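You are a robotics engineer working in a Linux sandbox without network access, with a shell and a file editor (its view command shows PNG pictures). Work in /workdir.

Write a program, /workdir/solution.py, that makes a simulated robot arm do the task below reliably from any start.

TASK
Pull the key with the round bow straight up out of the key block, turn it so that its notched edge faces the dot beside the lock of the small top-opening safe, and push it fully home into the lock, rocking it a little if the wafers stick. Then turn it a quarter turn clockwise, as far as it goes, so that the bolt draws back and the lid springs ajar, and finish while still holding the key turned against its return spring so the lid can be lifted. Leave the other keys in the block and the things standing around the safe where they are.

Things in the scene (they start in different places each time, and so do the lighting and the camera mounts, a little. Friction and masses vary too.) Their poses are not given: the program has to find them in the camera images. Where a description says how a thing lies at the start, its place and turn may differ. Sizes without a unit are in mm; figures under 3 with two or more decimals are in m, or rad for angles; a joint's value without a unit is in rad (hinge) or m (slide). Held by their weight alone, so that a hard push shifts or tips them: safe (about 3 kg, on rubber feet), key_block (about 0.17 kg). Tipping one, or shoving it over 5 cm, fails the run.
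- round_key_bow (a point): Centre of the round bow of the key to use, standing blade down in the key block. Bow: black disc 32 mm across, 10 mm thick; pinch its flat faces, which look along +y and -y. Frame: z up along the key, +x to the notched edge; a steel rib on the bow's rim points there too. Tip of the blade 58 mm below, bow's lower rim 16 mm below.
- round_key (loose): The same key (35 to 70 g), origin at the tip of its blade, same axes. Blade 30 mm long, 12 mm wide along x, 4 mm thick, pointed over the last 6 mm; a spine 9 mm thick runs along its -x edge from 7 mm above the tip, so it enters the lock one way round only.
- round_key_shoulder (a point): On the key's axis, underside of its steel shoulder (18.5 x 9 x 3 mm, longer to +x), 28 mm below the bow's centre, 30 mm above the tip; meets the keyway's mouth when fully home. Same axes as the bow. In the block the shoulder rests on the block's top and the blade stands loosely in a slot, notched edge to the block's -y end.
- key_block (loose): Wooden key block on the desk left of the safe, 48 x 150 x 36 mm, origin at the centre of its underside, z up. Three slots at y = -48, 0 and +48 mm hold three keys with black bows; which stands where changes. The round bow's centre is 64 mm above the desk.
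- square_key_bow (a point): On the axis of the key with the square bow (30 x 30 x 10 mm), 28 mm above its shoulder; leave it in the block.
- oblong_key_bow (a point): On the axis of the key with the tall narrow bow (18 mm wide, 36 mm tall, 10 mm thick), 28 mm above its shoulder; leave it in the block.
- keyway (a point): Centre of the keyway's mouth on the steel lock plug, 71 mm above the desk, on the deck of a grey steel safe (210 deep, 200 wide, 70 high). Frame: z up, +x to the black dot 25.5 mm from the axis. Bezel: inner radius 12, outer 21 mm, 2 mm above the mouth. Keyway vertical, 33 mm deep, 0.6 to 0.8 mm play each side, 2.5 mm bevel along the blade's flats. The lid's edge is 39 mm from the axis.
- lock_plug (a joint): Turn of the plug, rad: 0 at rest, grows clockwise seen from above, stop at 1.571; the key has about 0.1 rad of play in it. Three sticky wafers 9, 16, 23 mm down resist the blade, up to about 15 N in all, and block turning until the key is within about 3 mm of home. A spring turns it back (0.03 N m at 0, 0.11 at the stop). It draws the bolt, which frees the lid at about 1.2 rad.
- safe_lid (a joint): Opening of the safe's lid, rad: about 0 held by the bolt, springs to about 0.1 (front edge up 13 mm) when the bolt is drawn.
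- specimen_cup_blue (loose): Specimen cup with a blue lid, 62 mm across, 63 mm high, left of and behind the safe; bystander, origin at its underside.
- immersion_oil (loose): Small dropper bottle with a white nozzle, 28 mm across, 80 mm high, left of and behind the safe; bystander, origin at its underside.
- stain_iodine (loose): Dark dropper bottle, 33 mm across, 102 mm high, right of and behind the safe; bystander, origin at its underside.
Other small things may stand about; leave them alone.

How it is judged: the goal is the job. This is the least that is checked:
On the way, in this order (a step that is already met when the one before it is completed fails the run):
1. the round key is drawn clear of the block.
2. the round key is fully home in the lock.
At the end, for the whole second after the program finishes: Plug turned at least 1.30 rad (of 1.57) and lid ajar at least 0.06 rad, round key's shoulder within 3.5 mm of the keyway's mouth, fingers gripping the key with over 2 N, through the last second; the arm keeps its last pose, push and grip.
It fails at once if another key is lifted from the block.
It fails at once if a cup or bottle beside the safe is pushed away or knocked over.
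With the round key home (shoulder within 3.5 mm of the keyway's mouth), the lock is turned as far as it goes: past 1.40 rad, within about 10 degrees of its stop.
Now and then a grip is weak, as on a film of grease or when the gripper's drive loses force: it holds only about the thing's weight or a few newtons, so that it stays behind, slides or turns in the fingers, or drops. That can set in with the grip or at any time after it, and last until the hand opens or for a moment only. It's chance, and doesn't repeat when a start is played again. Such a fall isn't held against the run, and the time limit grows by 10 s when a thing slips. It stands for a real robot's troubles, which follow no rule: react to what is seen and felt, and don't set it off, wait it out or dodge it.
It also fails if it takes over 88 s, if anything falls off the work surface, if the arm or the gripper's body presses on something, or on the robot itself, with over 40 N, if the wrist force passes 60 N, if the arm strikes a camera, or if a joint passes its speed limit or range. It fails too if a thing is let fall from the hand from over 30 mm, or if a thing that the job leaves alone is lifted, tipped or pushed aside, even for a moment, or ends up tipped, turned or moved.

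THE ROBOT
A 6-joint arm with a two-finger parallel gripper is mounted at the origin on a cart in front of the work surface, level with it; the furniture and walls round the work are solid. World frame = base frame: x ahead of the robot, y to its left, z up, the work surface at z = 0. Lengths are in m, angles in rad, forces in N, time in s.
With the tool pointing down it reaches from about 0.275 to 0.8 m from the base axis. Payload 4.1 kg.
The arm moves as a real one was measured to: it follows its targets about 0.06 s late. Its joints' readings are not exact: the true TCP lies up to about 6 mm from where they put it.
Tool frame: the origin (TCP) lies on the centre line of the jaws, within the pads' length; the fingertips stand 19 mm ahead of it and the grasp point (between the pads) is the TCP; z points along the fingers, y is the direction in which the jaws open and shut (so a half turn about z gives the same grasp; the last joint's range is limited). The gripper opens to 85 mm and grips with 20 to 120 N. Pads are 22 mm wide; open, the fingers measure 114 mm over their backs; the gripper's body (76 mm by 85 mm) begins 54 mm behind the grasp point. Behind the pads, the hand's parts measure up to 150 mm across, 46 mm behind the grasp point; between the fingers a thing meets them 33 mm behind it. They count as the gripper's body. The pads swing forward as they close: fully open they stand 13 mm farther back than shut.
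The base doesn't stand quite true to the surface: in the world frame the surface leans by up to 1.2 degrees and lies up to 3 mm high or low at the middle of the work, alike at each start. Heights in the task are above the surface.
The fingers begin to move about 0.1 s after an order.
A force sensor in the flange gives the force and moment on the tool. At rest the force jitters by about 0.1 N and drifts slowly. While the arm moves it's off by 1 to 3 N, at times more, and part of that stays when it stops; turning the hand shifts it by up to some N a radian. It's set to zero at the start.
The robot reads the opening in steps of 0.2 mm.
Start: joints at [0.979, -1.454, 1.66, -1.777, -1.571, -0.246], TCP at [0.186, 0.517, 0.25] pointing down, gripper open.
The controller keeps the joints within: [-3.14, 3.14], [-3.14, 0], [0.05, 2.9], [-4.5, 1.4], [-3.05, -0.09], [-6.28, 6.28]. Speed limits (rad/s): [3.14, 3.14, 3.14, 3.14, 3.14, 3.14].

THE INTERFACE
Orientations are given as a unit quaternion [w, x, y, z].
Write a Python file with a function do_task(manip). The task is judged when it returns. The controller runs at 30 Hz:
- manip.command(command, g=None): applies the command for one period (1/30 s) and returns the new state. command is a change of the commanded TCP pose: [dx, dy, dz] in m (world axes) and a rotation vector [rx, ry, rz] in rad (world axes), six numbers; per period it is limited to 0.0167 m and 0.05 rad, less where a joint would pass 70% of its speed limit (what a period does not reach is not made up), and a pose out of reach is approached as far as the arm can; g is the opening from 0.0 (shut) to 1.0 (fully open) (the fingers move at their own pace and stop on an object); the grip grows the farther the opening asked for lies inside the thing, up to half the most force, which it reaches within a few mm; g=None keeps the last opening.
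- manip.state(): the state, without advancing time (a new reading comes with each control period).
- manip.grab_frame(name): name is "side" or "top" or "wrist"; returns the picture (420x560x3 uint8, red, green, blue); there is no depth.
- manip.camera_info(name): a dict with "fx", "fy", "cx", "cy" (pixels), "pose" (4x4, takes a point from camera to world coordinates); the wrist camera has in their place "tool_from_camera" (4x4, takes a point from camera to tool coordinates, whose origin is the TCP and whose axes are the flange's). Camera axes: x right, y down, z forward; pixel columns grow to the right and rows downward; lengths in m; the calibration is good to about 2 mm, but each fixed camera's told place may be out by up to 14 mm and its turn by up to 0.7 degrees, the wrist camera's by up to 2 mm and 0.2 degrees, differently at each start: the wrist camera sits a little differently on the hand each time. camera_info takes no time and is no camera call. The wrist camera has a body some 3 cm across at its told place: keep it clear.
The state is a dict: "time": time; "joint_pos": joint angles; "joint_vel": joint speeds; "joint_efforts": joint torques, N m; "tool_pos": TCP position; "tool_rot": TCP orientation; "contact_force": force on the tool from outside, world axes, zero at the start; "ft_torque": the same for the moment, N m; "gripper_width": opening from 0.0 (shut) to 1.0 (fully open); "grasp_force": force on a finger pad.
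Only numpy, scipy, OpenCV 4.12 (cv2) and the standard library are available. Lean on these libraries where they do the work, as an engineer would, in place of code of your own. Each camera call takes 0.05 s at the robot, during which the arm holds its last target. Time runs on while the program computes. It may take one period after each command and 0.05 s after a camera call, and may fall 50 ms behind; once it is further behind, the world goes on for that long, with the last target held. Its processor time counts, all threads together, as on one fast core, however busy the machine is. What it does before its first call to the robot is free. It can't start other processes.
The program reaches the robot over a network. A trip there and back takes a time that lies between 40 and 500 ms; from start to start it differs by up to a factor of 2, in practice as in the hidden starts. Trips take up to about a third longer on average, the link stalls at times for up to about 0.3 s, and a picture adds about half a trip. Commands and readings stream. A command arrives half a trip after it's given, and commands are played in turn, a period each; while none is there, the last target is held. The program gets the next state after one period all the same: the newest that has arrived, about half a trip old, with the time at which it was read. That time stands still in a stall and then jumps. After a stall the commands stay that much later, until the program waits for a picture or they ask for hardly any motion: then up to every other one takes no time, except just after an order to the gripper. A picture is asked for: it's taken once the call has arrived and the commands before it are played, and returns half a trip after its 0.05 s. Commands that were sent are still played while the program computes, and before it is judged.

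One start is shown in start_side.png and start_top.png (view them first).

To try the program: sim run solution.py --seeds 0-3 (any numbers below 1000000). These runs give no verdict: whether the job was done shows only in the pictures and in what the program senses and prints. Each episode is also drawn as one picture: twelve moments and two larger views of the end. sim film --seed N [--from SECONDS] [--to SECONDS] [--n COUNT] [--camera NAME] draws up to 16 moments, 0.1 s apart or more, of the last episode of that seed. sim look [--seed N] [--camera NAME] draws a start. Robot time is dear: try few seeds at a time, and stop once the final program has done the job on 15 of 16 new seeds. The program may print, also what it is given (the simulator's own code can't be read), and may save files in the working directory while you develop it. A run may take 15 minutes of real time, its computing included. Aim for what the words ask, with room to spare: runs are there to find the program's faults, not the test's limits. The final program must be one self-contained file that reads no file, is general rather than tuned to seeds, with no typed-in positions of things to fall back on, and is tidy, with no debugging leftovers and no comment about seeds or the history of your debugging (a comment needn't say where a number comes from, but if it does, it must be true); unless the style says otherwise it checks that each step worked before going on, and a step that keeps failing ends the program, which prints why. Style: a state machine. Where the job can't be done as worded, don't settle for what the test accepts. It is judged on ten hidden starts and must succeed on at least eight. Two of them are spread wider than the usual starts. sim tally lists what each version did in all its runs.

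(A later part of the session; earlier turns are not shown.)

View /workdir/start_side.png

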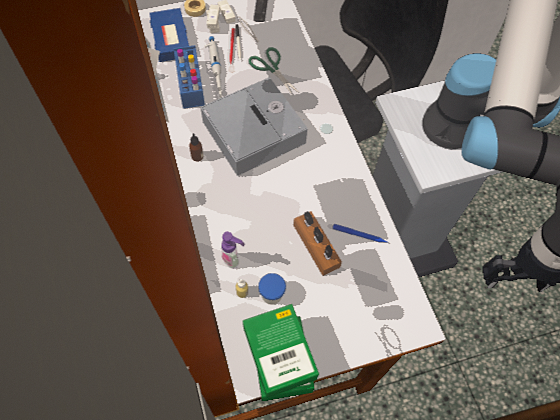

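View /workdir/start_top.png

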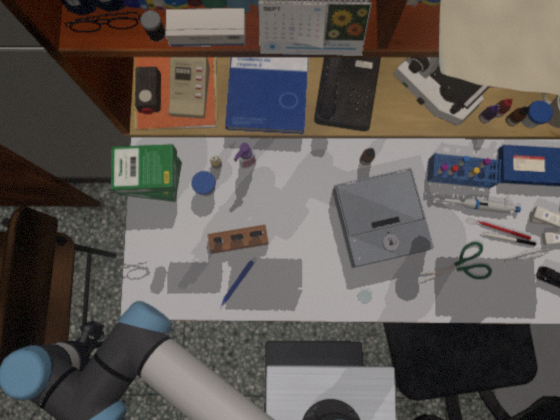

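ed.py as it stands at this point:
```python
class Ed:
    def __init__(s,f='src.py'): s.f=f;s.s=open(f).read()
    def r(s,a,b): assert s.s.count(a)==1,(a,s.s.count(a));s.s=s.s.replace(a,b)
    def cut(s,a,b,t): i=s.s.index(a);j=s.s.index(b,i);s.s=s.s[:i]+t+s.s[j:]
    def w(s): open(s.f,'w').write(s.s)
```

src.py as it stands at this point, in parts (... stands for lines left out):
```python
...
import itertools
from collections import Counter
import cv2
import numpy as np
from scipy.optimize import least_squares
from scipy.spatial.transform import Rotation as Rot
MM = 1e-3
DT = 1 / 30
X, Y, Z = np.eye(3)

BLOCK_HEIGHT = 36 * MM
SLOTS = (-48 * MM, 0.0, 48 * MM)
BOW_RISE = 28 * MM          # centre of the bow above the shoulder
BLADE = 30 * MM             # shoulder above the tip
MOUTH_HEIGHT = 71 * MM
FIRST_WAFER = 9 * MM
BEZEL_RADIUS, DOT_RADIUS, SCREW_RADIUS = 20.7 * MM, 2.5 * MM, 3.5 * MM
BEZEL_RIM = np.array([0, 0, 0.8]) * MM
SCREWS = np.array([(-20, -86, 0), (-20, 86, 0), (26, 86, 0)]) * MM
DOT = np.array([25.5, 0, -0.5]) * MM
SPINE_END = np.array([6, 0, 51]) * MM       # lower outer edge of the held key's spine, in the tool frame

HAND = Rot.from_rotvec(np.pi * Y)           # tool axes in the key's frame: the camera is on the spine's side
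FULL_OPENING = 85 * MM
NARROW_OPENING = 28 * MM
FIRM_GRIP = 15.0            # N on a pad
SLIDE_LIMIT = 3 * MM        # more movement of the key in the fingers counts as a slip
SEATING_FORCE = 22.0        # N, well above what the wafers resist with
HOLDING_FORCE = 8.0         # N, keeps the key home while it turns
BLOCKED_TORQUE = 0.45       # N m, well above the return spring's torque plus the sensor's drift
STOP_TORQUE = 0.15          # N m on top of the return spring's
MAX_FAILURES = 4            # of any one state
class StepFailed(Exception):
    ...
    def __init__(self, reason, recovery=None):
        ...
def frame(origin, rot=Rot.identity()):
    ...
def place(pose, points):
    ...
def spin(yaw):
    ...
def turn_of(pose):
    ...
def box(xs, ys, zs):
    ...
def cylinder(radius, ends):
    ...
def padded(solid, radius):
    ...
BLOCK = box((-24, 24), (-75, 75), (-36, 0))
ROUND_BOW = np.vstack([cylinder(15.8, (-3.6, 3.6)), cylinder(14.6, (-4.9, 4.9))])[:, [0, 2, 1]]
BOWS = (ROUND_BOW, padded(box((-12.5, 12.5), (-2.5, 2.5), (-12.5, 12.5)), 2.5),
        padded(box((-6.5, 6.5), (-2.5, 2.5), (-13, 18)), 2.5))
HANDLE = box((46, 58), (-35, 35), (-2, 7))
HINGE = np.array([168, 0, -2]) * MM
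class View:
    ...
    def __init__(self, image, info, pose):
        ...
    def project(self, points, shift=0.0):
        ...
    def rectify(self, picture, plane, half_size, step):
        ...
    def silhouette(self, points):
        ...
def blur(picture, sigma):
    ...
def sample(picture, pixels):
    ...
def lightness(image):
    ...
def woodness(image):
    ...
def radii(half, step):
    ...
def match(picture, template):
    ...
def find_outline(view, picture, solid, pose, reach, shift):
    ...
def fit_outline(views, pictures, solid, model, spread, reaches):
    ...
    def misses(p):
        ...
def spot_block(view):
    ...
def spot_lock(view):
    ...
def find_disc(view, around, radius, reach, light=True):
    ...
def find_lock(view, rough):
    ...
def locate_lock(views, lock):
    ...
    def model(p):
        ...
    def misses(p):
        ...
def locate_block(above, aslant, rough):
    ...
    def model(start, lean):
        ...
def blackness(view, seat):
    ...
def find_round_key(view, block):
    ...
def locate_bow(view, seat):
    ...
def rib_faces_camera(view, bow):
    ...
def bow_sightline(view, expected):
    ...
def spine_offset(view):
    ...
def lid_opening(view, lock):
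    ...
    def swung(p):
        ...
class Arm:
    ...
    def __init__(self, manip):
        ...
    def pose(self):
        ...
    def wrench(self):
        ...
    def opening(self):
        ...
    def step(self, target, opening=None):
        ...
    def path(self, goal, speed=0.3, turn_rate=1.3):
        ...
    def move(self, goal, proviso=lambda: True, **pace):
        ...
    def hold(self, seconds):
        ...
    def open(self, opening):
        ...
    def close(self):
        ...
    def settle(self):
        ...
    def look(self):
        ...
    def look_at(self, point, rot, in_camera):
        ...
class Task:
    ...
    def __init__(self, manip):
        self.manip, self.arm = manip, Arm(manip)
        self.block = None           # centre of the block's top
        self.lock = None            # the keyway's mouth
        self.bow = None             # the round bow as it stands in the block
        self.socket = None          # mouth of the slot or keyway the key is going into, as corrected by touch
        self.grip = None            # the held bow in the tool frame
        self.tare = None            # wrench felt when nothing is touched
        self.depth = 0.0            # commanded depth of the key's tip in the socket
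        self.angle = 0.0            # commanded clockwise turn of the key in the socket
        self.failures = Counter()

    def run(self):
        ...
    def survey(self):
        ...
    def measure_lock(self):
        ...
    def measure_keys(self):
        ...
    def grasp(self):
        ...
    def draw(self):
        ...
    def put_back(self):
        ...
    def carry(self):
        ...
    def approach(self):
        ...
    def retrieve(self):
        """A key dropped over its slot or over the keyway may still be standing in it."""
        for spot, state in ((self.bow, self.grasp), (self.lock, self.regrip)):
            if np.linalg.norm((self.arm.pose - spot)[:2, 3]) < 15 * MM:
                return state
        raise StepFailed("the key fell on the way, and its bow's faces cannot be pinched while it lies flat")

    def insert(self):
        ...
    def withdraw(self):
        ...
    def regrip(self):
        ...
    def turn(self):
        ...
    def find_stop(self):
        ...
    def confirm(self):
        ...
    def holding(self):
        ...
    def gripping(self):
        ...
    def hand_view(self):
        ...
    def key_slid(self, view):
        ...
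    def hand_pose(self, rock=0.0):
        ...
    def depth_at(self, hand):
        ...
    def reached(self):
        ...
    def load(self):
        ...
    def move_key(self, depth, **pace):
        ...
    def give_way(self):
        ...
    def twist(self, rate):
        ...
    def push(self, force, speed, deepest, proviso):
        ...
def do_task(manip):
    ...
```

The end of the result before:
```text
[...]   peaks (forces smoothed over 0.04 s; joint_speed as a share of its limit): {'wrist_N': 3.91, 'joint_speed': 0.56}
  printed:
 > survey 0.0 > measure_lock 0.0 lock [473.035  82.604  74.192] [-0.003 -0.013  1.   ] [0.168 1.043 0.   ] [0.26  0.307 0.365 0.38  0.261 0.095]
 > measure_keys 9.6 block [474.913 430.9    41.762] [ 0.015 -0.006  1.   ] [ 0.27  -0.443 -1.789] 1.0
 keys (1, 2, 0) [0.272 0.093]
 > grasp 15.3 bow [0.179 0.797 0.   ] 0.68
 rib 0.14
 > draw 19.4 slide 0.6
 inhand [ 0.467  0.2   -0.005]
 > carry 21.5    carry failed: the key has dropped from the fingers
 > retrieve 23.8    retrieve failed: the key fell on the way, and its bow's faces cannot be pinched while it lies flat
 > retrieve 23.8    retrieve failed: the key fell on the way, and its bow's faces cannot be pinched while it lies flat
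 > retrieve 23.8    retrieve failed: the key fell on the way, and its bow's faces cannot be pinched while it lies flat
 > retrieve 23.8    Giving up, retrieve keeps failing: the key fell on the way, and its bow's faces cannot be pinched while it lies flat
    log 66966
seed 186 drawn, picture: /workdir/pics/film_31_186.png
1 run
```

```bash
cd /workdir; python3 - <<'E'
from ed import Ed
e=Ed()
e.r('''        raise StepFailed("the key fell on the way, and its bow's faces cannot be pinched while it lies flat")
''','''        print("Giving up: the key fell on the way, and picking up a key that lies flat is not provided for.")
        return None
''')
e.r('BEZEL_RADIUS, DOT_RADIUS','# Marks on the safe, in the keyway\'s frame.\nBEZEL_RADIUS, DOT_RADIUS')
e.r('\n# Marks on','\n\n# Marks on')
e.r('\nSPINE_END =','\n\nSPINE_END =');e.r('tool frame\n\nHAND =','tool frame\nHAND =')
e.w()
E
grep -v '"DBG' src.py > solution.py; cat solution.py | sed -n '1,330p'; awk 'length>120' solution.py
```

```bash
cd /workdir; sed -n '331,$p' solution.py; sim run solution.py --seeds 1000-1007
```

```text
"""Take the round key from its block, put it into the safe's lock and hold it turned."""
import itertools
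from collections import Counter

import cv2
import numpy as np
from scipy.optimize import least_squares
from scipy.spatial.transform import Rotation as Rot

MM = 1e-3
DT = 1 / 30
X, Y, Z = np.eye(3)

BLOCK_HEIGHT = 36 * MM
SLOTS = (-48 * MM, 0.0, 48 * MM)
BOW_RISE = 28 * MM          # centre of the bow above the shoulder
BLADE = 30 * MM             # shoulder above the tip
MOUTH_HEIGHT = 71 * MM
FIRST_WAFER = 9 * MM

# Marks on the safe, in the keyway's frame.
BEZEL_RADIUS, DOT_RADIUS, SCREW_RADIUS = 20.7 * MM, 2.5 * MM, 3.5 * MM
BEZEL_RIM = np.array([0, 0, 0.8]) * MM
SCREWS = np.array([(-20, -86, 0), (-20, 86, 0), (26, 86, 0)]) * MM
DOT = np.array([25.5, 0, -0.5]) * MM

SPINE_END = np.array([6, 0, 51]) * MM       # lower outer edge of the held key's spine, in the tool frame
HAND = Rot.from_rotvec(np.pi * Y)           # tool axes in the key's frame: the camera is on the spine's side
FULL_OPENING = 85 * MM
NARROW_OPENING = 28 * MM
FIRM_GRIP = 15.0            # N on a pad
SLIDE_LIMIT = 3 * MM        # more movement of the key in the fingers counts as a slip
SEATING_FORCE = 22.0        # N, well above what the wafers resist with
HOLDING_FORCE = 8.0         # N, keeps the key home while it turns
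BLOCKED_TORQUE = 0.45       # N m, well above the return spring's torque plus the sensor's drift
STOP_TORQUE = 0.15          # N m on top of the return spring's
MAX_FAILURES = 4            # of any one state


class StepFailed(Exception):
    """A step's check did not pass; `recovery` is the state to go on with, if not the same one."""

    def __init__(self, reason, recovery=None):
        super().__init__(reason)
        self.recovery = recovery


# ---------------------------------------------------------------- geometry

def frame(origin, rot=Rot.identity()):
    pose = np.eye(4)
    pose[:3, :3], pose[:3, 3] = rot.as_matrix(), origin
    return pose


def place(pose, points):
    return np.asarray(points) @ pose[:3, :3].T + pose[:3, 3]


def spin(yaw):
    return Rot.from_rotvec(yaw * Z)


def turn_of(pose):
    return Rot.from_matrix(pose[:3, :3])


def box(xs, ys, zs):
    """Corners of a box whose extents are given in mm."""
    return np.array(list(itertools.product(xs, ys, zs))) * MM


def cylinder(radius, ends):
    """Points on the rims of a cylinder along z whose sizes are given in mm."""
    angles = np.linspace(0, 2 * np.pi, 48, endpoint=False)
    return np.array([(radius * np.cos(a), radius * np.sin(a), z) for a in angles for z in ends]) * MM


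def padded(solid, radius):
    """The solid grown by `radius` mm all round, which rounds its edges."""
    directions = np.array([d for d in itertools.product((-1, 0, 1), repeat=3) if any(d)])
    ball = radius * MM * directions / np.linalg.norm(directions, axis=1, keepdims=True)
    return (solid[:, None] + ball).reshape(-1, 3)


# Convex solids: the block about the centre of its top, the bows (round, square, oblong)
# about the point BOW_RISE above their shoulders, the safe's parts about the keyway's mouth.
BLOCK = box((-24, 24), (-75, 75), (-36, 0))
ROUND_BOW = np.vstack([cylinder(15.8, (-3.6, 3.6)), cylinder(14.6, (-4.9, 4.9))])[:, [0, 2, 1]]
BOWS = (ROUND_BOW, padded(box((-12.5, 12.5), (-2.5, 2.5), (-12.5, 12.5)), 2.5),
        padded(box((-6.5, 6.5), (-2.5, 2.5), (-13, 18)), 2.5))
HANDLE = box((46, 58), (-35, 35), (-2, 7))
HINGE = np.array([168, 0, -2]) * MM


# ---------------------------------------------------------------- vision

class View:
    """A picture and the pose of the camera that took it."""

    def __init__(self, image, info, pose):
        self.image, self.pose = image, pose
        self.lens = np.array([[info["fx"], 0, info["cx"]], [0, info["fy"], info["cy"]], [0, 0, 1]])

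    def project(self, points, shift=0.0):
        """Pixels of world points, for the camera moved by `shift` along its own axes."""
        rays = ((points - self.pose[:3, 3]) @ self.pose[:3, :3] - shift) @ self.lens.T
        return rays[..., :2] / rays[..., 2:]

    def rectify(self, picture, plane, half_size, step):
        """Resample onto the xy plane of a frame; also returns the map from (u, v, 1) to world."""
        nu, nv = (round(h / step) for h in half_size)
        to_world = plane @ [[step, 0, -nu * step], [0, step, -nv * step], [0, 0, 0], [0, 0, 1]]
        warp = self.lens @ np.linalg.inv(self.pose)[:3] @ to_world
        flat = cv2.warpPerspective(picture, warp, (2 * nu + 1, 2 * nv + 1), borderMode=cv2.BORDER_REPLICATE,
                                   flags=cv2.INTER_LINEAR | cv2.WARP_INVERSE_MAP)
        return flat, to_world[:3]

    def silhouette(self, points):
        mask = np.zeros(self.image.shape[:2], np.float32)
        hull = cv2.convexHull(np.round(self.project(points) * 16).astype(np.int32))
        return cv2.fillConvexPoly(mask, hull, 1.0, shift=4)


def blur(picture, sigma):
    return cv2.GaussianBlur(picture.astype(np.float32), (0, 0), sigma)


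def sample(picture, pixels):
    return cv2.remap(picture, pixels.astype(np.float32), None, cv2.INTER_LINEAR, borderMode=cv2.BORDER_REPLICATE)


def lightness(image):
    return np.log(image.max(axis=2).astype(np.float32) + 10)


def woodness(image):
    """1 on orange-brown wood, lit or shaded, and 0 on grey, black, green and blue."""
    red, green, blue = cv2.split(blur(image, 0.6))
    return np.clip(np.minimum(red - green, 2.5 * (green - blue)) / (red + 20) * 6 - 0.4, 0, 1)


def radii(half, step):
    axis = np.arange(-round(half / step), round(half / step) + 1) * step
    return np.hypot(*np.meshgrid(axis, axis))


def match(picture, template):
    """Normalised correlation with a square template centred on each pixel."""
    framed = np.pad(picture, len(template) // 2, mode="edge")
    return cv2.matchTemplate(framed, blur(template, 1), cv2.TM_CCOEFF_NORMED)


def find_outline(view, picture, solid, pose, reach, shift):
    """Look along a convex solid's outline for where `picture` falls off outwards.

    Returns the points of the solid, their outward normals and the pixels found for them.
    """
    pixels = view.project(place(pose, solid), shift)
    hull = cv2.convexHull(pixels.astype(np.float32), returnPoints=False).ravel()
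    points, normals = [], []
    for a, b in zip(hull, np.roll(hull, -1)):
        du, dv = pixels[b] - pixels[a]
        length = np.hypot(du, dv)
        count = int(np.clip(length / 5, 1, 60))
        points.extend(solid[a] + np.outer((np.arange(count) + 0.5) / count, solid[b] - solid[a]))
        normals.extend([(dv / length, -du / length)] * count)
    points, normals = np.array(points), np.array(normals)
    start = view.project(place(pose, points), shift)
    offsets = np.arange(-reach - 1, reach + 1.01, 0.25)
    profiles = sample(picture, start[:, None] + offsets[:, None] * normals[:, None])
    drops = cv2.GaussianBlur(profiles[:, :-8] - profiles[:, 8:], (9, 1), 2)
    found = start + offsets[4:-4][drops.argmax(axis=1), None] * normals
    strength = drops.max(axis=1)
    keep = strength >= 0.3 * np.percentile(strength, 70)
    return points[keep], normals[keep], found[keep]


def fit_outline(views, pictures, solid, model, spread, reaches):
    """Fit model(p) -> (pose of the solid, shift of each camera) to its outline in the pictures.

    `spread` is how far each parameter is expected to lie from zero. Returns the fitted
    pose and shifts, and the share of the outline that agrees with them in the worst view.
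    """
    def misses(p):
        pose, shifts = model(p * spread)
        return [np.sum((view.project(place(pose, points), shift) - found) * normals, axis=1)
                for view, shift, (points, normals, found) in zip(views, shifts, outlines)]

    p = np.zeros(len(spread))
    for reach in reaches:
        pose, shifts = model(p * spread)
        outlines = [find_outline(view, picture, solid, pose, reach, shift)
                    for view, picture, shift in zip(views, pictures, shifts)]
        p = least_squares(lambda q: np.concatenate(misses(q) + [q]), p, loss="cauchy",
                          f_scale=max(0.7, reach / 5), max_nfev=25).x
    agreement = min(np.sum(np.abs(miss) < 1.2) / max(len(miss), 1) for miss in misses(p))
    return *model(p * spread), agreement


def spot_block(view):
    """Rough pose of the block's top in a fixed camera's picture: the wooden patch of its size."""
    step = 2 * MM
    wood, to_world = view.rectify(woodness(view.image), frame([0.5, 0, BLOCK_HEIGHT]), (0.33, 0.8), step)
    mask = cv2.morphologyEx((wood > 0.5).astype(np.uint8), cv2.MORPH_CLOSE, np.ones((5, 5)))
    best, least = None, 35 * MM
    for contour in cv2.findContours(mask, cv2.RETR_LIST, cv2.CHAIN_APPROX_NONE)[0]:
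        (u, v), (width, length), angle = cv2.minAreaRect(contour)
        if width > length:
            width, length, angle = length, width, angle + 90
        hollow = 1 - cv2.contourArea(contour) / max(width * length, 1)
        misfit = abs(width * step - 50 * MM) + abs(length * step - 150 * MM) + hollow * 50 * MM
        if misfit < least:
            best, least = frame(to_world @ [u, v, 1], spin(np.radians((angle + 90) % 180 - 90))), misfit
    if best is None:
        raise StepFailed("no key block in a fixed camera's picture")
    return best


def spot_lock(view):
    """Rough pose of the keyway in a fixed camera's picture: a bright ring next to the lid's black handle."""
    step = 2 * MM
    light, to_world = view.rectify(lightness(view.image), frame([0.5, 0, MOUTH_HEIGHT]), (0.3, 0.6), step)
    radius = radii(28 * MM, step)
    ring = match(light, (radius < BEZEL_RADIUS) - 2.5 * (radius < 6 * MM))
    x, y = np.meshgrid(np.arange(34, 74, 2), np.arange(-50, 51, 2))
    handle = -blur((abs(x - 52) < 7) & (abs(y) < 35), 1).reshape(1, -1)
    yaws = np.radians(np.arange(-180, 180, 4))
    turned = np.outer(np.exp(1j * yaws), x + 1j * y) * MM / step
    turned = np.dstack([turned.real, turned.imag])
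    best, highest = None, 0.15
    for v, u in np.argwhere((ring == cv2.dilate(ring, np.ones((9, 9)))) & (ring > 0.2)):
        bar = cv2.matchTemplate(sample(light, turned + (u, v)), handle, cv2.TM_CCOEFF_NORMED)
        score = ring[v, u] * bar.max() ** 5
        if score > highest:
            best, highest = frame(to_world @ [u, v, 1], spin(yaws[bar.argmax()])), score
    if best is None:
        raise StepFailed("no lock in a fixed camera's picture")
    return best


def find_disc(view, around, radius, reach, light=True):
    """World position of a light or dark disc within `reach` of a frame's origin, on its xy plane.

    Each bit of rim votes alike, however faint, and tint votes too, so shadows hardly matter.
    """
    step = max(0.2 * MM, reach / 80)
    half = radius + reach
    flat, to_world = view.rectify(view.image, around, (half + 2 * MM,) * 2, step)
    red, green, blue = cv2.split(np.log(blur(flat, 0.4 * MM / step) + 5))
    slopes = np.gradient(np.dstack([(red + green + blue) / 3, red - green, blue - green]), axis=(0, 1))
    steepness = np.hypot(*slopes) + 0.08 * step / MM
    rims = np.gradient(blur(radii(radius + 2 * MM, step) < radius, 0.3 * MM / step))
    votes = sum(cv2.filter2D(slope / steepness, -1, rim) for slope, rim in zip(slopes, rims))
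    score = votes[..., 0] + np.hypot(votes[..., 1], votes[..., 2]) if light else -votes[..., 0]
    u, v = cv2.minMaxLoc(score, (radii(half + 2 * MM, step) < reach).astype(np.uint8))[3]
    return to_world @ [u, v, 1]


def find_lock(view, rough):
    """Pose of the keyway from its bezel and dot in one close picture, at the height of `rough`."""
    centre = find_disc(view, rough, BEZEL_RADIUS, 45 * MM)
    dot = find_disc(view, frame(centre, turn_of(rough)) @ frame(DOT), DOT_RADIUS, 8 * MM, light=False) - centre
    if abs(np.linalg.norm(dot) - DOT[0]) > 2 * MM:
        raise StepFailed("no bezel with a dot beside it")
    return frame(centre, spin(np.arctan2(dot[1], dot[0])))


def locate_lock(views, lock):
    """Exact pose of the keyway, from the bezel and the deck's screws, and the camera's shift on its mount.

    The shift shows because the pictures are taken from one place with the hand turned differently.
    """
    sightings = []
    for view, screws in zip(views, (SCREWS[1:], SCREWS[:2])):
        seen = find_lock(view, lock)
        for point, radius in [(BEZEL_RIM, BEZEL_RADIUS)] + [(screw, SCREW_RADIUS) for screw in screws]:
            sightings.append((view, point, view.project(find_disc(view, seen @ frame(point), radius, 9 * MM))))

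    def model(p):
        return lock @ frame(p[:3] * 10 * MM, Rot.from_rotvec(p[3:6] * 0.04)), np.append(p[6:] * 5 * MM, 0)

    def misses(p):
        pose, shift = model(p)
        return np.array([view.project(place(pose, point), shift) - pixel for view, point, pixel in sightings])

    p = least_squares(lambda q: np.append(misses(q), q), np.zeros(8), loss="soft_l1").x
    if np.sum(np.linalg.norm(misses(p), axis=1) > 2.5) > 1:
        raise StepFailed("the pictures of the lock disagree")
    return model(p)


def locate_block(above, aslant, rough):
    """Pose of the block's top, with the desk's lean. Corrects the slanted view's place to agree with it."""
    views = (above, aslant)
    pictures = [woodness(view.image) for view in views]

    def model(start, lean):
        return lambda p: (start @ frame(p[:3], Rot.from_rotvec(p[3:6] * (lean, lean, 1))), (0, p[6:]))

    spread = np.array([0.02, 0.02, 0.01, 0.015, 0.015, 0.1, 0.003, 0.003, 0.003])
    level = fit_outline(views, pictures, BLOCK, model(rough, lean=0), spread, (50, 30, 15, 8))[0]
    pose, shifts, agreement = fit_outline(views, pictures, BLOCK, model(level, lean=1), spread, (10, 5, 3))
    if agreement < 0.6 or pose[2, 2] < np.cos(0.05):
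        raise StepFailed("the pictures of the key block disagree")
    aslant.pose = aslant.pose @ frame(shifts[1])
    return pose


def blackness(view, seat):
    """1 on what is about as black as the bow standing at `seat`, and 0 on wood, steel and desk."""
    light = blur(view.image.max(axis=2), 0.6)
    black = np.percentile(light[view.silhouette(place(seat, ROUND_BOW)) > 0], 35)
    return np.clip((black + 38 - light) / 20, 0, 1) * (1 - woodness(view.image))


def find_round_key(view, block):
    """Where the round bow should be, from a picture that shows the faces of all three bows."""
    seats = [block @ frame([0, y, BOW_RISE], spin(-np.pi / 2)) for y in SLOTS]
    misfit = np.zeros((3, 3))
    for i, seat in enumerate(seats):
        black = blackness(view, seat)
        around = view.silhouette(place(seat, box((-18, 18), (-5, 5), (-17, 22))))
        for j, bow in enumerate(BOWS):
            misfit[i, j] = np.sum(around * abs(black - view.silhouette(place(seat, bow)))) / around.sum()
    costs = {order: misfit[order, range(3)].sum() for order in itertools.permutations(range(3))}
    best = min(costs, key=costs.get)
    rival = min(cost for order, cost in costs.items() if order[0] != best[0])
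    if rival - costs[best] < 0.02:
        raise StepFailed("cannot tell which key has the round bow")
```

```text
    return seats[best[0]]


def locate_bow(view, seat):
    """Pose of the round bow standing in the block, seen from above."""
    bow, _, agreement = fit_outline([view], [blackness(view, seat)], ROUND_BOW,
                                    lambda p: (seat @ frame([*p, 0]), [0]), np.array([3, 3]) * MM, (8, 4, 3))
    if agreement < 0.5:
        raise StepFailed("the round bow is not seen at its slot")
    return bow


def rib_faces_camera(view, bow):
    """Whether the light steel rib shows on the bow's black rim at -x, where it should not be."""
    points = np.array([[(-17, y, z) for z in range(0, 6)] for y in (-4, 0, 4)]) * MM
    left, middle, right = sample(lightness(view.image), view.project(place(bow, points))).mean(axis=1)
    return middle - min(left, right) > 0.35


def bow_sightline(view, expected):
    """The line of sight that grazes the held bow, as (n, d): its centre c lies on n . c = d.

    `view` is in tool coordinates. An edge that suits the `expected` centre is preferred.
    """
    points = np.array([(15, 1.5, z) for z in np.arange(-30, 45, 0.2)]) * MM
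    strip = points + np.array([-1, 0, 1])[:, None, None] * MM * Y
    light = sample(view.image.mean(axis=2, dtype=np.float32), view.project(strip)).mean(axis=0)
    edge = -np.gradient(blur(1 / (light + 15), 3).ravel())
    normals = np.cross(Y, points - view.pose[:3, 3])
    normals /= np.linalg.norm(normals, axis=1, keepdims=True)
    offsets = np.sum(normals * points, axis=1) - ROUND_BOW.max()
    best = np.argmax(edge * np.where(abs(offsets - normals @ expected) < 1 * MM, 1.5, 1))
    return normals[best], offsets[best]


def spine_offset(view):
    """How far along the tool's x the end of the held key's spine is from its usual place, seen against wood."""
    offsets = np.arange(-4, 6, 0.1) * MM
    points = SPINE_END + offsets[:, None] * X + np.array([-3, 3])[:, None, None] * MM * Y
    beyond = sample(woodness(view.image), view.project(points)).mean(axis=0) > 0.5
    return offsets[beyond.argmax()] if beyond.any() and not beyond[0] else None


def lid_opening(view, lock):
    """Angle of the lid, from the outline of its handle."""
    def swung(p):
        return lock @ frame(HINGE, Rot.from_rotvec((0.05 + p[0]) * Y)) @ frame(-HINGE), [0]

    pose, _, agreement = fit_outline([view], [-lightness(view.image)], HANDLE, swung, np.array([0.1]), (14, 8, 4))
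    if agreement < 0.4:
        raise StepFailed("the lid's handle is not seen")
    return turn_of(np.linalg.inv(lock) @ pose).as_rotvec()[1]


# ---------------------------------------------------------------- the arm

class Arm:
    """Streams poses to the robot and keeps track of what was commanded."""

    def __init__(self, manip):
        self.manip = manip
        self.state = manip.state()
        self.target = self.pose
        self.camera = manip.camera_info("wrist")
        self.mount = np.array(self.camera["tool_from_camera"])

    @property
    def pose(self):
        return frame(self.state["tool_pos"], Rot.from_quat(np.roll(self.state["tool_rot"], -1)))

    @property
    def wrench(self):
        return np.concatenate([self.state["contact_force"], self.state["ft_torque"]])

    @property
    def opening(self):
        return self.state["gripper_width"] * FULL_OPENING

    def step(self, target, opening=None):
        turn = (turn_of(target) * turn_of(self.target).inv()).as_rotvec()
        change = np.concatenate([target[:3, 3] - self.target[:3, 3], turn])
        self.state = self.manip.command(change, None if opening is None else opening / FULL_OPENING)
        self.target = target

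    def path(self, goal, speed=0.3, turn_rate=1.3):
        """The poses, one a period, of a smooth straight move."""
        origin, rot = self.target[:3, 3], turn_of(self.target)
        travel, turn = goal[:3, 3] - origin, (turn_of(goal) * rot.inv()).as_rotvec()
        distance, angle = np.linalg.norm(travel), np.linalg.norm(turn)
        duration = max(1.5 * distance / speed, 1.5 * angle / turn_rate, 2 * np.sqrt(distance), np.sqrt(angle), DT)
        for t in np.linspace(0, 1, int(np.ceil(duration / DT)) + 1)[1:]:
            share = t * t * (3 - 2 * t)
            yield frame(origin + share * travel, Rot.from_rotvec(share * turn) * rot)

    def move(self, goal, proviso=lambda: True, **pace):
        """Move for as long as `proviso()` holds; returns whether it held all the way."""
        for pose in self.path(goal, **pace):
            if not proviso():
                return False
            self.step(pose)
        return True

    def hold(self, seconds):
        """Keep still and return the mean wrench felt meanwhile."""
        felt = []
        for _ in range(round(seconds / DT)):
            self.step(self.target)
            felt.append(self.wrench)
        return np.mean(felt, axis=0)

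    def open(self, opening):
        for _ in range(60):
            self.step(self.target, opening)
            if abs(self.opening - opening) < 2 * MM:
                return
        raise StepFailed("the fingers did not open")

    def close(self):
        """Shut the fingers and wait until they have stopped."""
        openings = [self.opening]
        for _ in range(60):
            self.step(self.target, 0.0)
            openings.append(self.opening)
            if self.opening < 14 * MM and np.ptp(openings[-6:]) < 0.3 * MM:
                return

    def settle(self):
        """Wait until the delayed readings show the arm at rest on its target."""
        for _ in range(60):
            self.step(self.target)
            error = np.linalg.inv(self.target) @ self.pose
            arrived = np.linalg.norm(error[:3, 3]) < 2.5 * MM and turn_of(error).magnitude() < 0.015
            if arrived and np.abs(self.state["joint_vel"]).max() < 0.015:
                return
        self.target = self.pose
        raise StepFailed("the arm did not reach its target")

    def look(self):
        self.settle()
        image = self.manip.grab_frame("wrist")
        self.state = self.manip.state()
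        return View(image, self.camera, self.pose @ self.mount)

    def look_at(self, point, rot, in_camera):
        """Take a picture with the hand turned to `rot` and `point` at the given camera coordinates."""
        self.move(frame(point - rot.apply(place(self.mount, in_camera)), rot))
        return self.look()


# ---------------------------------------------------------------- the task

class Task:
    """The state machine: each state does one step, checks it and returns the next state."""

    def __init__(self, manip):
        self.manip, self.arm = manip, Arm(manip)
        self.block = None           # centre of the block's top
        self.lock = None            # the keyway's mouth
        self.bow = None             # the round bow as it stands in the block
        self.socket = None          # mouth of the slot or keyway the key is going into, as corrected by touch
        self.grip = None            # the held bow in the tool frame
        self.tare = None            # wrench felt when nothing is touched
        self.depth = 0.0            # commanded depth of the key's tip in the socket
        self.angle = 0.0            # commanded clockwise turn of the key in the socket
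        self.failures = Counter()

    def run(self):
        state = self.survey
        while state is not None:
            try:
                state = state()
            except StepFailed as failure:
                name = state.__name__
                self.failures[name] += 1
                if self.failures[name] >= MAX_FAILURES:
                    print(f"Giving up, {name} keeps failing: {failure}")
                    return
                print(f"{name} failed: {failure}")
                state = failure.recovery or state

    # ---- states

    def survey(self):
        camera = ("top", "side")[self.failures["survey"] % 2]
        info = self.manip.camera_info(camera)
        view = View(self.manip.grab_frame(camera), info, np.array(info["pose"]))
        self.block, self.lock = spot_block(view), spot_lock(view)
        return self.measure_lock

    def measure_lock(self):
        """Measure from where the key will enter, turning only the last joint, so the arm's errors cancel."""
        arm = self.arm
        arm.move(self.lock @ frame(0.1 * Z, spin(-np.pi / 2) * HAND))
        lock = find_lock(arm.look(), self.lock)
        views = []
        for yaw in (-np.pi / 2, 0):
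            arm.move(lock @ frame((BLADE + BOW_RISE) * Z, spin(yaw) * HAND))
            views.append(arm.look())
        self.lock, shift = locate_lock(views, lock)
        arm.mount = arm.mount @ frame(shift)
        arm.step(arm.target, NARROW_OPENING)
        arm.move(frame(0.04 * Z) @ arm.target)
        return self.measure_keys

    def measure_keys(self):
        centre, across = self.block[:3, 3], turn_of(self.block) * HAND
        aslant = self.arm.look_at(centre, across * Rot.from_rotvec(-0.5 * Y), (0, -0.03, 0.21))
        above = self.arm.look_at(centre, spin(-np.pi / 2) * across, (0, -0.04, 0.29))
        self.block = locate_block(above, aslant, self.block)
        self.bow = find_round_key(aslant, self.block)
        lean, _ = Rot.align_vectors([self.block[:3, 2]], [self.lock[:3, 2]])
        self.lock = frame(self.lock[:3, 3], lean * turn_of(self.lock))
        return self.grasp

    def grasp(self):
        arm = self.arm
        arm.open(NARROW_OPENING)
        arm.move(self.bow @ frame(50 * MM * Z, HAND))
        view = arm.look()
        self.bow = locate_bow(view, self.bow)
        if rib_faces_camera(view, self.bow):
            self.bow = self.bow @ frame(0, spin(np.pi))
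            raise StepFailed("the key stands the other way round")
        self.tare = arm.hold(0.1)
        self.socket, self.grip = self.bow @ frame(-BOW_RISE * Z), frame(0, HAND)
        self.move_key(BLADE, speed=0.08)
        arm.close()
        if not self.gripping():
            raise StepFailed("the fingers have no firm hold on the bow")
        normal, offset = bow_sightline(self.hand_view(), self.grip[:3, 3])
        self.grip[0, 3] = offset / normal[0]
        self.socket = self.socket @ frame(-self.grip[0, 3] * X)
        if abs(self.grip[0, 3]) > 4 * MM:
            raise StepFailed("the bow is not in the middle of the pads")
        return self.draw

    def draw(self):
        self.depth = -10 * MM
        self.arm.move(self.hand_pose(), proviso=self.gripping, speed=0.05)
        self.depth = self.depth_at(self.arm.target)
        view = self.hand_view()
        if not self.holding():
            raise StepFailed("the key stayed in the block", self.grasp)
        if self.key_slid(view) or not self.gripping() or self.depth > -5 * MM:
            raise StepFailed("the key is slipping from the fingers", self.put_back)
        offset = spine_offset(view)
        if offset is None:
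            raise StepFailed("the blade does not hang straight below the fingers", self.put_back)
        lean = (offset - self.grip[0, 3]) / SPINE_END[2]
        self.grip = frame(self.grip[:3, 3], Rot.from_rotvec(lean * Y) * HAND)
        return self.carry

    def put_back(self):
        """Stand the key in its slot again for a fresh grip."""
        self.push(HOLDING_FORCE, speed=10 * MM, deepest=BLADE - 2 * MM, proviso=self.holding)
        if self.holding() and not self.key_slid(self.hand_view()) and self.depth < BLADE / 2:
            self.move_key(-3 * MM)
            raise StepFailed("the key does not go back into its slot")
        return self.grasp

    def carry(self):
        for socket, height in ((self.socket, 65 * MM), (self.lock, 25 * MM)):
            self.socket, self.depth = socket, -height
            if not self.arm.move(self.hand_pose(), proviso=self.holding):
                raise StepFailed("the key has dropped from the fingers", self.retrieve)
        return self.approach

    def approach(self):
        view = self.hand_view()
        if not self.holding():
            raise StepFailed("the key has dropped from the fingers", self.retrieve)
        self.key_slid(view)
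        self.move_key(-3 * MM, speed=0.05)
        self.arm.settle()
        self.tare = self.arm.hold(0.2)
        return self.insert

    def retrieve(self):
        """A key dropped over its slot or over the keyway may still be standing in it."""
        for spot, state in ((self.bow, self.grasp), (self.lock, self.regrip)):
            if np.linalg.norm((self.arm.pose - spot)[:2, 3]) < 15 * MM:
                return state
        print("Giving up: the key fell on the way, and picking up a key that lies flat is not provided for.")
        return None

    def insert(self):
        # A weak grip is put up with only until the key is deep enough to stand by itself.
        self.push(SEATING_FORCE, speed=5 * MM, deepest=BLADE + self.grip[2, 3] + 6 * MM,
                  proviso=lambda: self.gripping() or self.holding() and self.reached() < FIRST_WAFER + 4 * MM)
        seated = self.load()[2] > SEATING_FORCE / 2
        if not self.holding():
            raise StepFailed("the key has dropped from the fingers", self.retrieve)
        self.key_slid(self.hand_view())
        depth = self.reached()
        if depth > FIRST_WAFER / 3 and (abs(self.grip[2, 3]) > SLIDE_LIMIT or not self.gripping()):
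            raise StepFailed("the key slipped in the fingers", self.regrip)
        if depth < FIRST_WAFER:
            raise StepFailed("the key does not enter the keyway", self.withdraw)
        if not seated or depth < BLADE - 3 * MM:
            raise StepFailed(f"the key is not home at a depth of {depth / MM:.0f} mm", self.regrip)
        return self.turn

    def withdraw(self):
        """Back out and aim a little to one side or the other along the blade's width."""
        self.move_key(-5 * MM, speed=0.03)
        self.socket = self.lock @ frame((-1) ** self.failures["insert"] * 2 * MM * X)
        return self.approach

    def regrip(self):
        """Let the key stand in the lock, unturned, and take it by the middle of its bow again."""
        depth = np.clip(self.reached(), FIRST_WAFER, BLADE) if self.holding() else FIRST_WAFER
        self.angle = 0.0
        self.move_key(self.reached() - 0.5 * MM)
        self.arm.open(20 * MM)
        self.socket, self.grip = self.lock, frame(0, HAND)
        self.move_key(depth, speed=0.05)
        if self.key_slid(self.hand_view()):
            self.grip = frame(0, HAND)
            self.move_key(np.clip(self.depth, FIRST_WAFER, BLADE + 2 * MM), speed=0.05)
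            self.arm.settle()
        self.tare = self.arm.hold(0.1)
        self.arm.close()
        if not self.gripping():
            raise StepFailed("the fingers get no firm hold on a key standing in the lock")
        return self.insert

    def turn(self):
        """Turn most of the way, starting slowly in case the plug is blocked."""
        while self.angle < 1.55:
            if not self.gripping():
                raise StepFailed("the grip has gone weak", self.regrip)
            if self.load()[5] > BLOCKED_TORQUE:
                raise StepFailed("the plug is blocked", self.regrip)
            self.twist(np.interp(self.angle, (0.3, 0.5, 1.35, 1.55), (0.4, 0.9, 0.9, 0.3)))
        return self.find_stop

    def find_stop(self):
        """Creep on through the key's play until the torque rises above the return spring's."""
        spring = self.arm.hold(0.3)[5]
        while self.arm.wrench[5] < spring + STOP_TORQUE and self.angle < 2.2 and self.gripping():
            self.twist(0.2)
        if self.arm.hold(0.4)[5] < spring + 0.7 * STOP_TORQUE:
            raise StepFailed("the plug's stop is not felt", self.regrip)
        return self.confirm

    def confirm(self):
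        view = self.arm.look()
        lid = lid_opening(view, self.lock)
        if self.key_slid(View(view.image, self.arm.camera, self.arm.mount)) or not self.gripping():
            raise StepFailed("the key slipped in the fingers", self.regrip)
        if lid < 0.05:
            raise StepFailed("the lid has not sprung ajar", self.regrip)
        print(f"Done: the key is home and held at the stop after {self.angle:.2f} rad; the lid is {lid:.2f} rad ajar.")
        return None

    # ---- handling the held key

    def holding(self):
        return self.arm.opening > 5 * MM

    def gripping(self):
        return self.holding() and self.arm.opening < 14 * MM and self.arm.state["grasp_force"] > FIRM_GRIP

    def hand_view(self):
        return View(self.arm.look().image, self.arm.camera, self.arm.mount)

    def key_slid(self, view):
        """Whether the key has slid along the fingers; if so, take its new place into account."""
        centre = self.grip[:3, 3]
        normal, offset = bow_sightline(view, centre)
        slide = (offset - normal @ centre) / normal[2]
        if abs(slide) < SLIDE_LIMIT:
            return False
        self.grip[2, 3] += slide
        self.depth += slide
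        return True

    def hand_pose(self, rock=0.0):
        """Where the hand must be for the commanded depth and turn, rocked about the socket's mouth."""
        swing = frame(0, spin(-self.angle) * Rot.from_rotvec(rock * Y))
        return self.socket @ swing @ frame((BLADE + BOW_RISE - self.depth) * Z) @ np.linalg.inv(self.grip)

    def depth_at(self, hand):
        return BLADE + BOW_RISE - (np.linalg.inv(self.socket) @ hand @ self.grip)[2, 3]

    def reached(self):
        """Depth of the key's tip according to the latest readings."""
        return self.depth_at(self.arm.pose)

    def load(self):
        return self.arm.wrench - self.tare

    def move_key(self, depth, **pace):
        self.depth = depth
        self.arm.move(self.hand_pose(), **pace)

    def give_way(self):
        """Let the socket drift with the sideways force, slowly enough to stay stable over the link."""
        force = self.load()[:3] * (1, 1, 0)
        excess = force - np.clip(force, -2.5, 2.5)
        self.socket = frame(DT * np.clip(0.12 * excess, -1.5, 1.5) * MM) @ self.socket

    def twist(self, rate):
        """One period of turning, with the key pressed lightly home."""
        self.angle += DT * rate
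        self.depth += DT * np.clip((HOLDING_FORCE - self.load()[2]) * 0.08, -1, 0.3) * MM
        self.give_way()
        self.arm.step(self.hand_pose())

    def push(self, force, speed, deepest, proviso):
        """Feed the key in, rocking it when it sticks, until `force` moves it no further."""
        stuck_for, stuck_at, rocking = 0.0, -np.inf, 0.0
        for tick in range(round(20 / DT)):
            resistance, reached = self.load()[2] / force, self.reached()
            if resistance < 0.8 or reached > stuck_at + 0.4 * MM:
                stuck_for, stuck_at = 0.0, reached
            stuck_for += DT
            if stuck_for > 0.8 or self.depth >= deepest or not proviso():
                break
            pace = speed if self.depth < BLADE - 2 * MM else 2 * MM
            pace = np.interp(resistance, (0.3, 0.7, 1, 2), (pace, 1 * MM, 0, -1.5 * MM))
            # Staying just ahead of the late readings bounds the force of an unforeseen contact.
            self.depth = min(self.depth + DT * pace, max(self.depth, reached + 1.8 * MM))
            rocking += 0.15 * ((resistance > 0.6) - rocking)
            self.give_way()
            self.arm.step(self.hand_pose(0.008 * rocking * np.sin(12 * tick * DT)))
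        self.move_key(self.depth)


def do_task(manip):
    cv2.setNumThreads(1)
    Task(manip).run()
seed 1000: ran (40.31 s, 0.73 s of it while the program computed)
  peaks (forces smoothed over 0.04 s; joint_speed as a share of its limit): {'wrist_N': 22.76, 'joint_speed': 0.56}
  printed:
    Done: the key is home and held at the stop after 1.90 rad; the lid is 0.10 rad ajar.
seed 1001: ran (42.43 s, 0.68 s of it while the program computed)
  peaks (forces smoothed over 0.04 s; joint_speed as a share of its limit): {'wrist_N': 22.09, 'joint_speed': 0.6}
  printed:
    Done: the key is home and held at the stop after 1.90 rad; the lid is 0.09 rad ajar.
seed 1002: ran (40.45 s, 0.73 s of it while the program computed)
  peaks (forces smoothed over 0.04 s; joint_speed as a share of its limit): {'wrist_N': 22.01, 'joint_speed': 0.6}
  printed:
    Done: the key is home and held at the stop after 1.90 rad; the lid is 0.09 rad ajar.
seed 1003: ran (43.22 s, 0.7 s of it while the program computed)
  peaks (forces smoothed over 0.04 s; joint_speed as a share of its limit): {'wrist_N': 22.79, 'joint_speed': 0.58}
  printed:
    Done: the key is home and held at the stop after 1.91 rad; the lid is 0.10 rad ajar.
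seed 1004: ran (47.68 s, 0.71 s of it while the program computed)
  peaks (forces smoothed over 0.04 s; joint_speed as a share of its limit): {'wrist_N': 27.79, 'joint_speed': 0.5}
  printed:
    Done: the key is home and held at the stop after 1.94 rad; the lid is 0.11 rad ajar.
seed 1005: ran (46.16 s, 0.77 s of it while the program computed)
  peaks (forces smoothed over 0.04 s; joint_speed as a share of its limit): {'wrist_N': 22.6, 'joint_speed': 0.56}
  printed:
    draw failed: the key is slipping from the fingers
    Done: the key is home and held at the stop after 1.91 rad; the lid is 0.09 rad ajar.
seed 1006: ran (48.11 s, 0.69 s of it while the program computed)
  peaks (forces smoothed over 0.04 s; joint_speed as a share of its limit): {'wrist_N': 26.72, 'joint_speed': 0.57}
  printed:
    Done: the key is home and held at the stop after 1.93 rad; the lid is 0.09 rad ajar.
seed 1007: ran (48.38 s, 0.72 s of it while the program computed)
  peaks (forces smoothed over 0.04 s; joint_speed as a share of its limit): {'wrist_N': 25.16, 'joint_speed': 0.53}
  printed:
    Done: the key is home and held at the stop after 1.94 rad; the lid is 0.09 rad ajar.
seed 1000 drawn, picture: /workdir/pics/film_39_1000.png
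seed 1001 drawn, picture: /workdir/pics/film_39_1001.png
seed 1002 drawn, picture: /workdir/pics/film_39_1002.png
seed 1003 drawn, picture: /workdir/pics/film_39_1003.png
seed 1004 drawn, picture: /workdir/pics/film_39_1004.png
seed 1005 drawn, picture: /workdir/pics/film_39_1005.png
seed 1006 drawn, picture: /workdir/pics/film_39_1006.png
seed 1007 drawn, picture: /workdir/pics/film_39_1007.png
8 run
```

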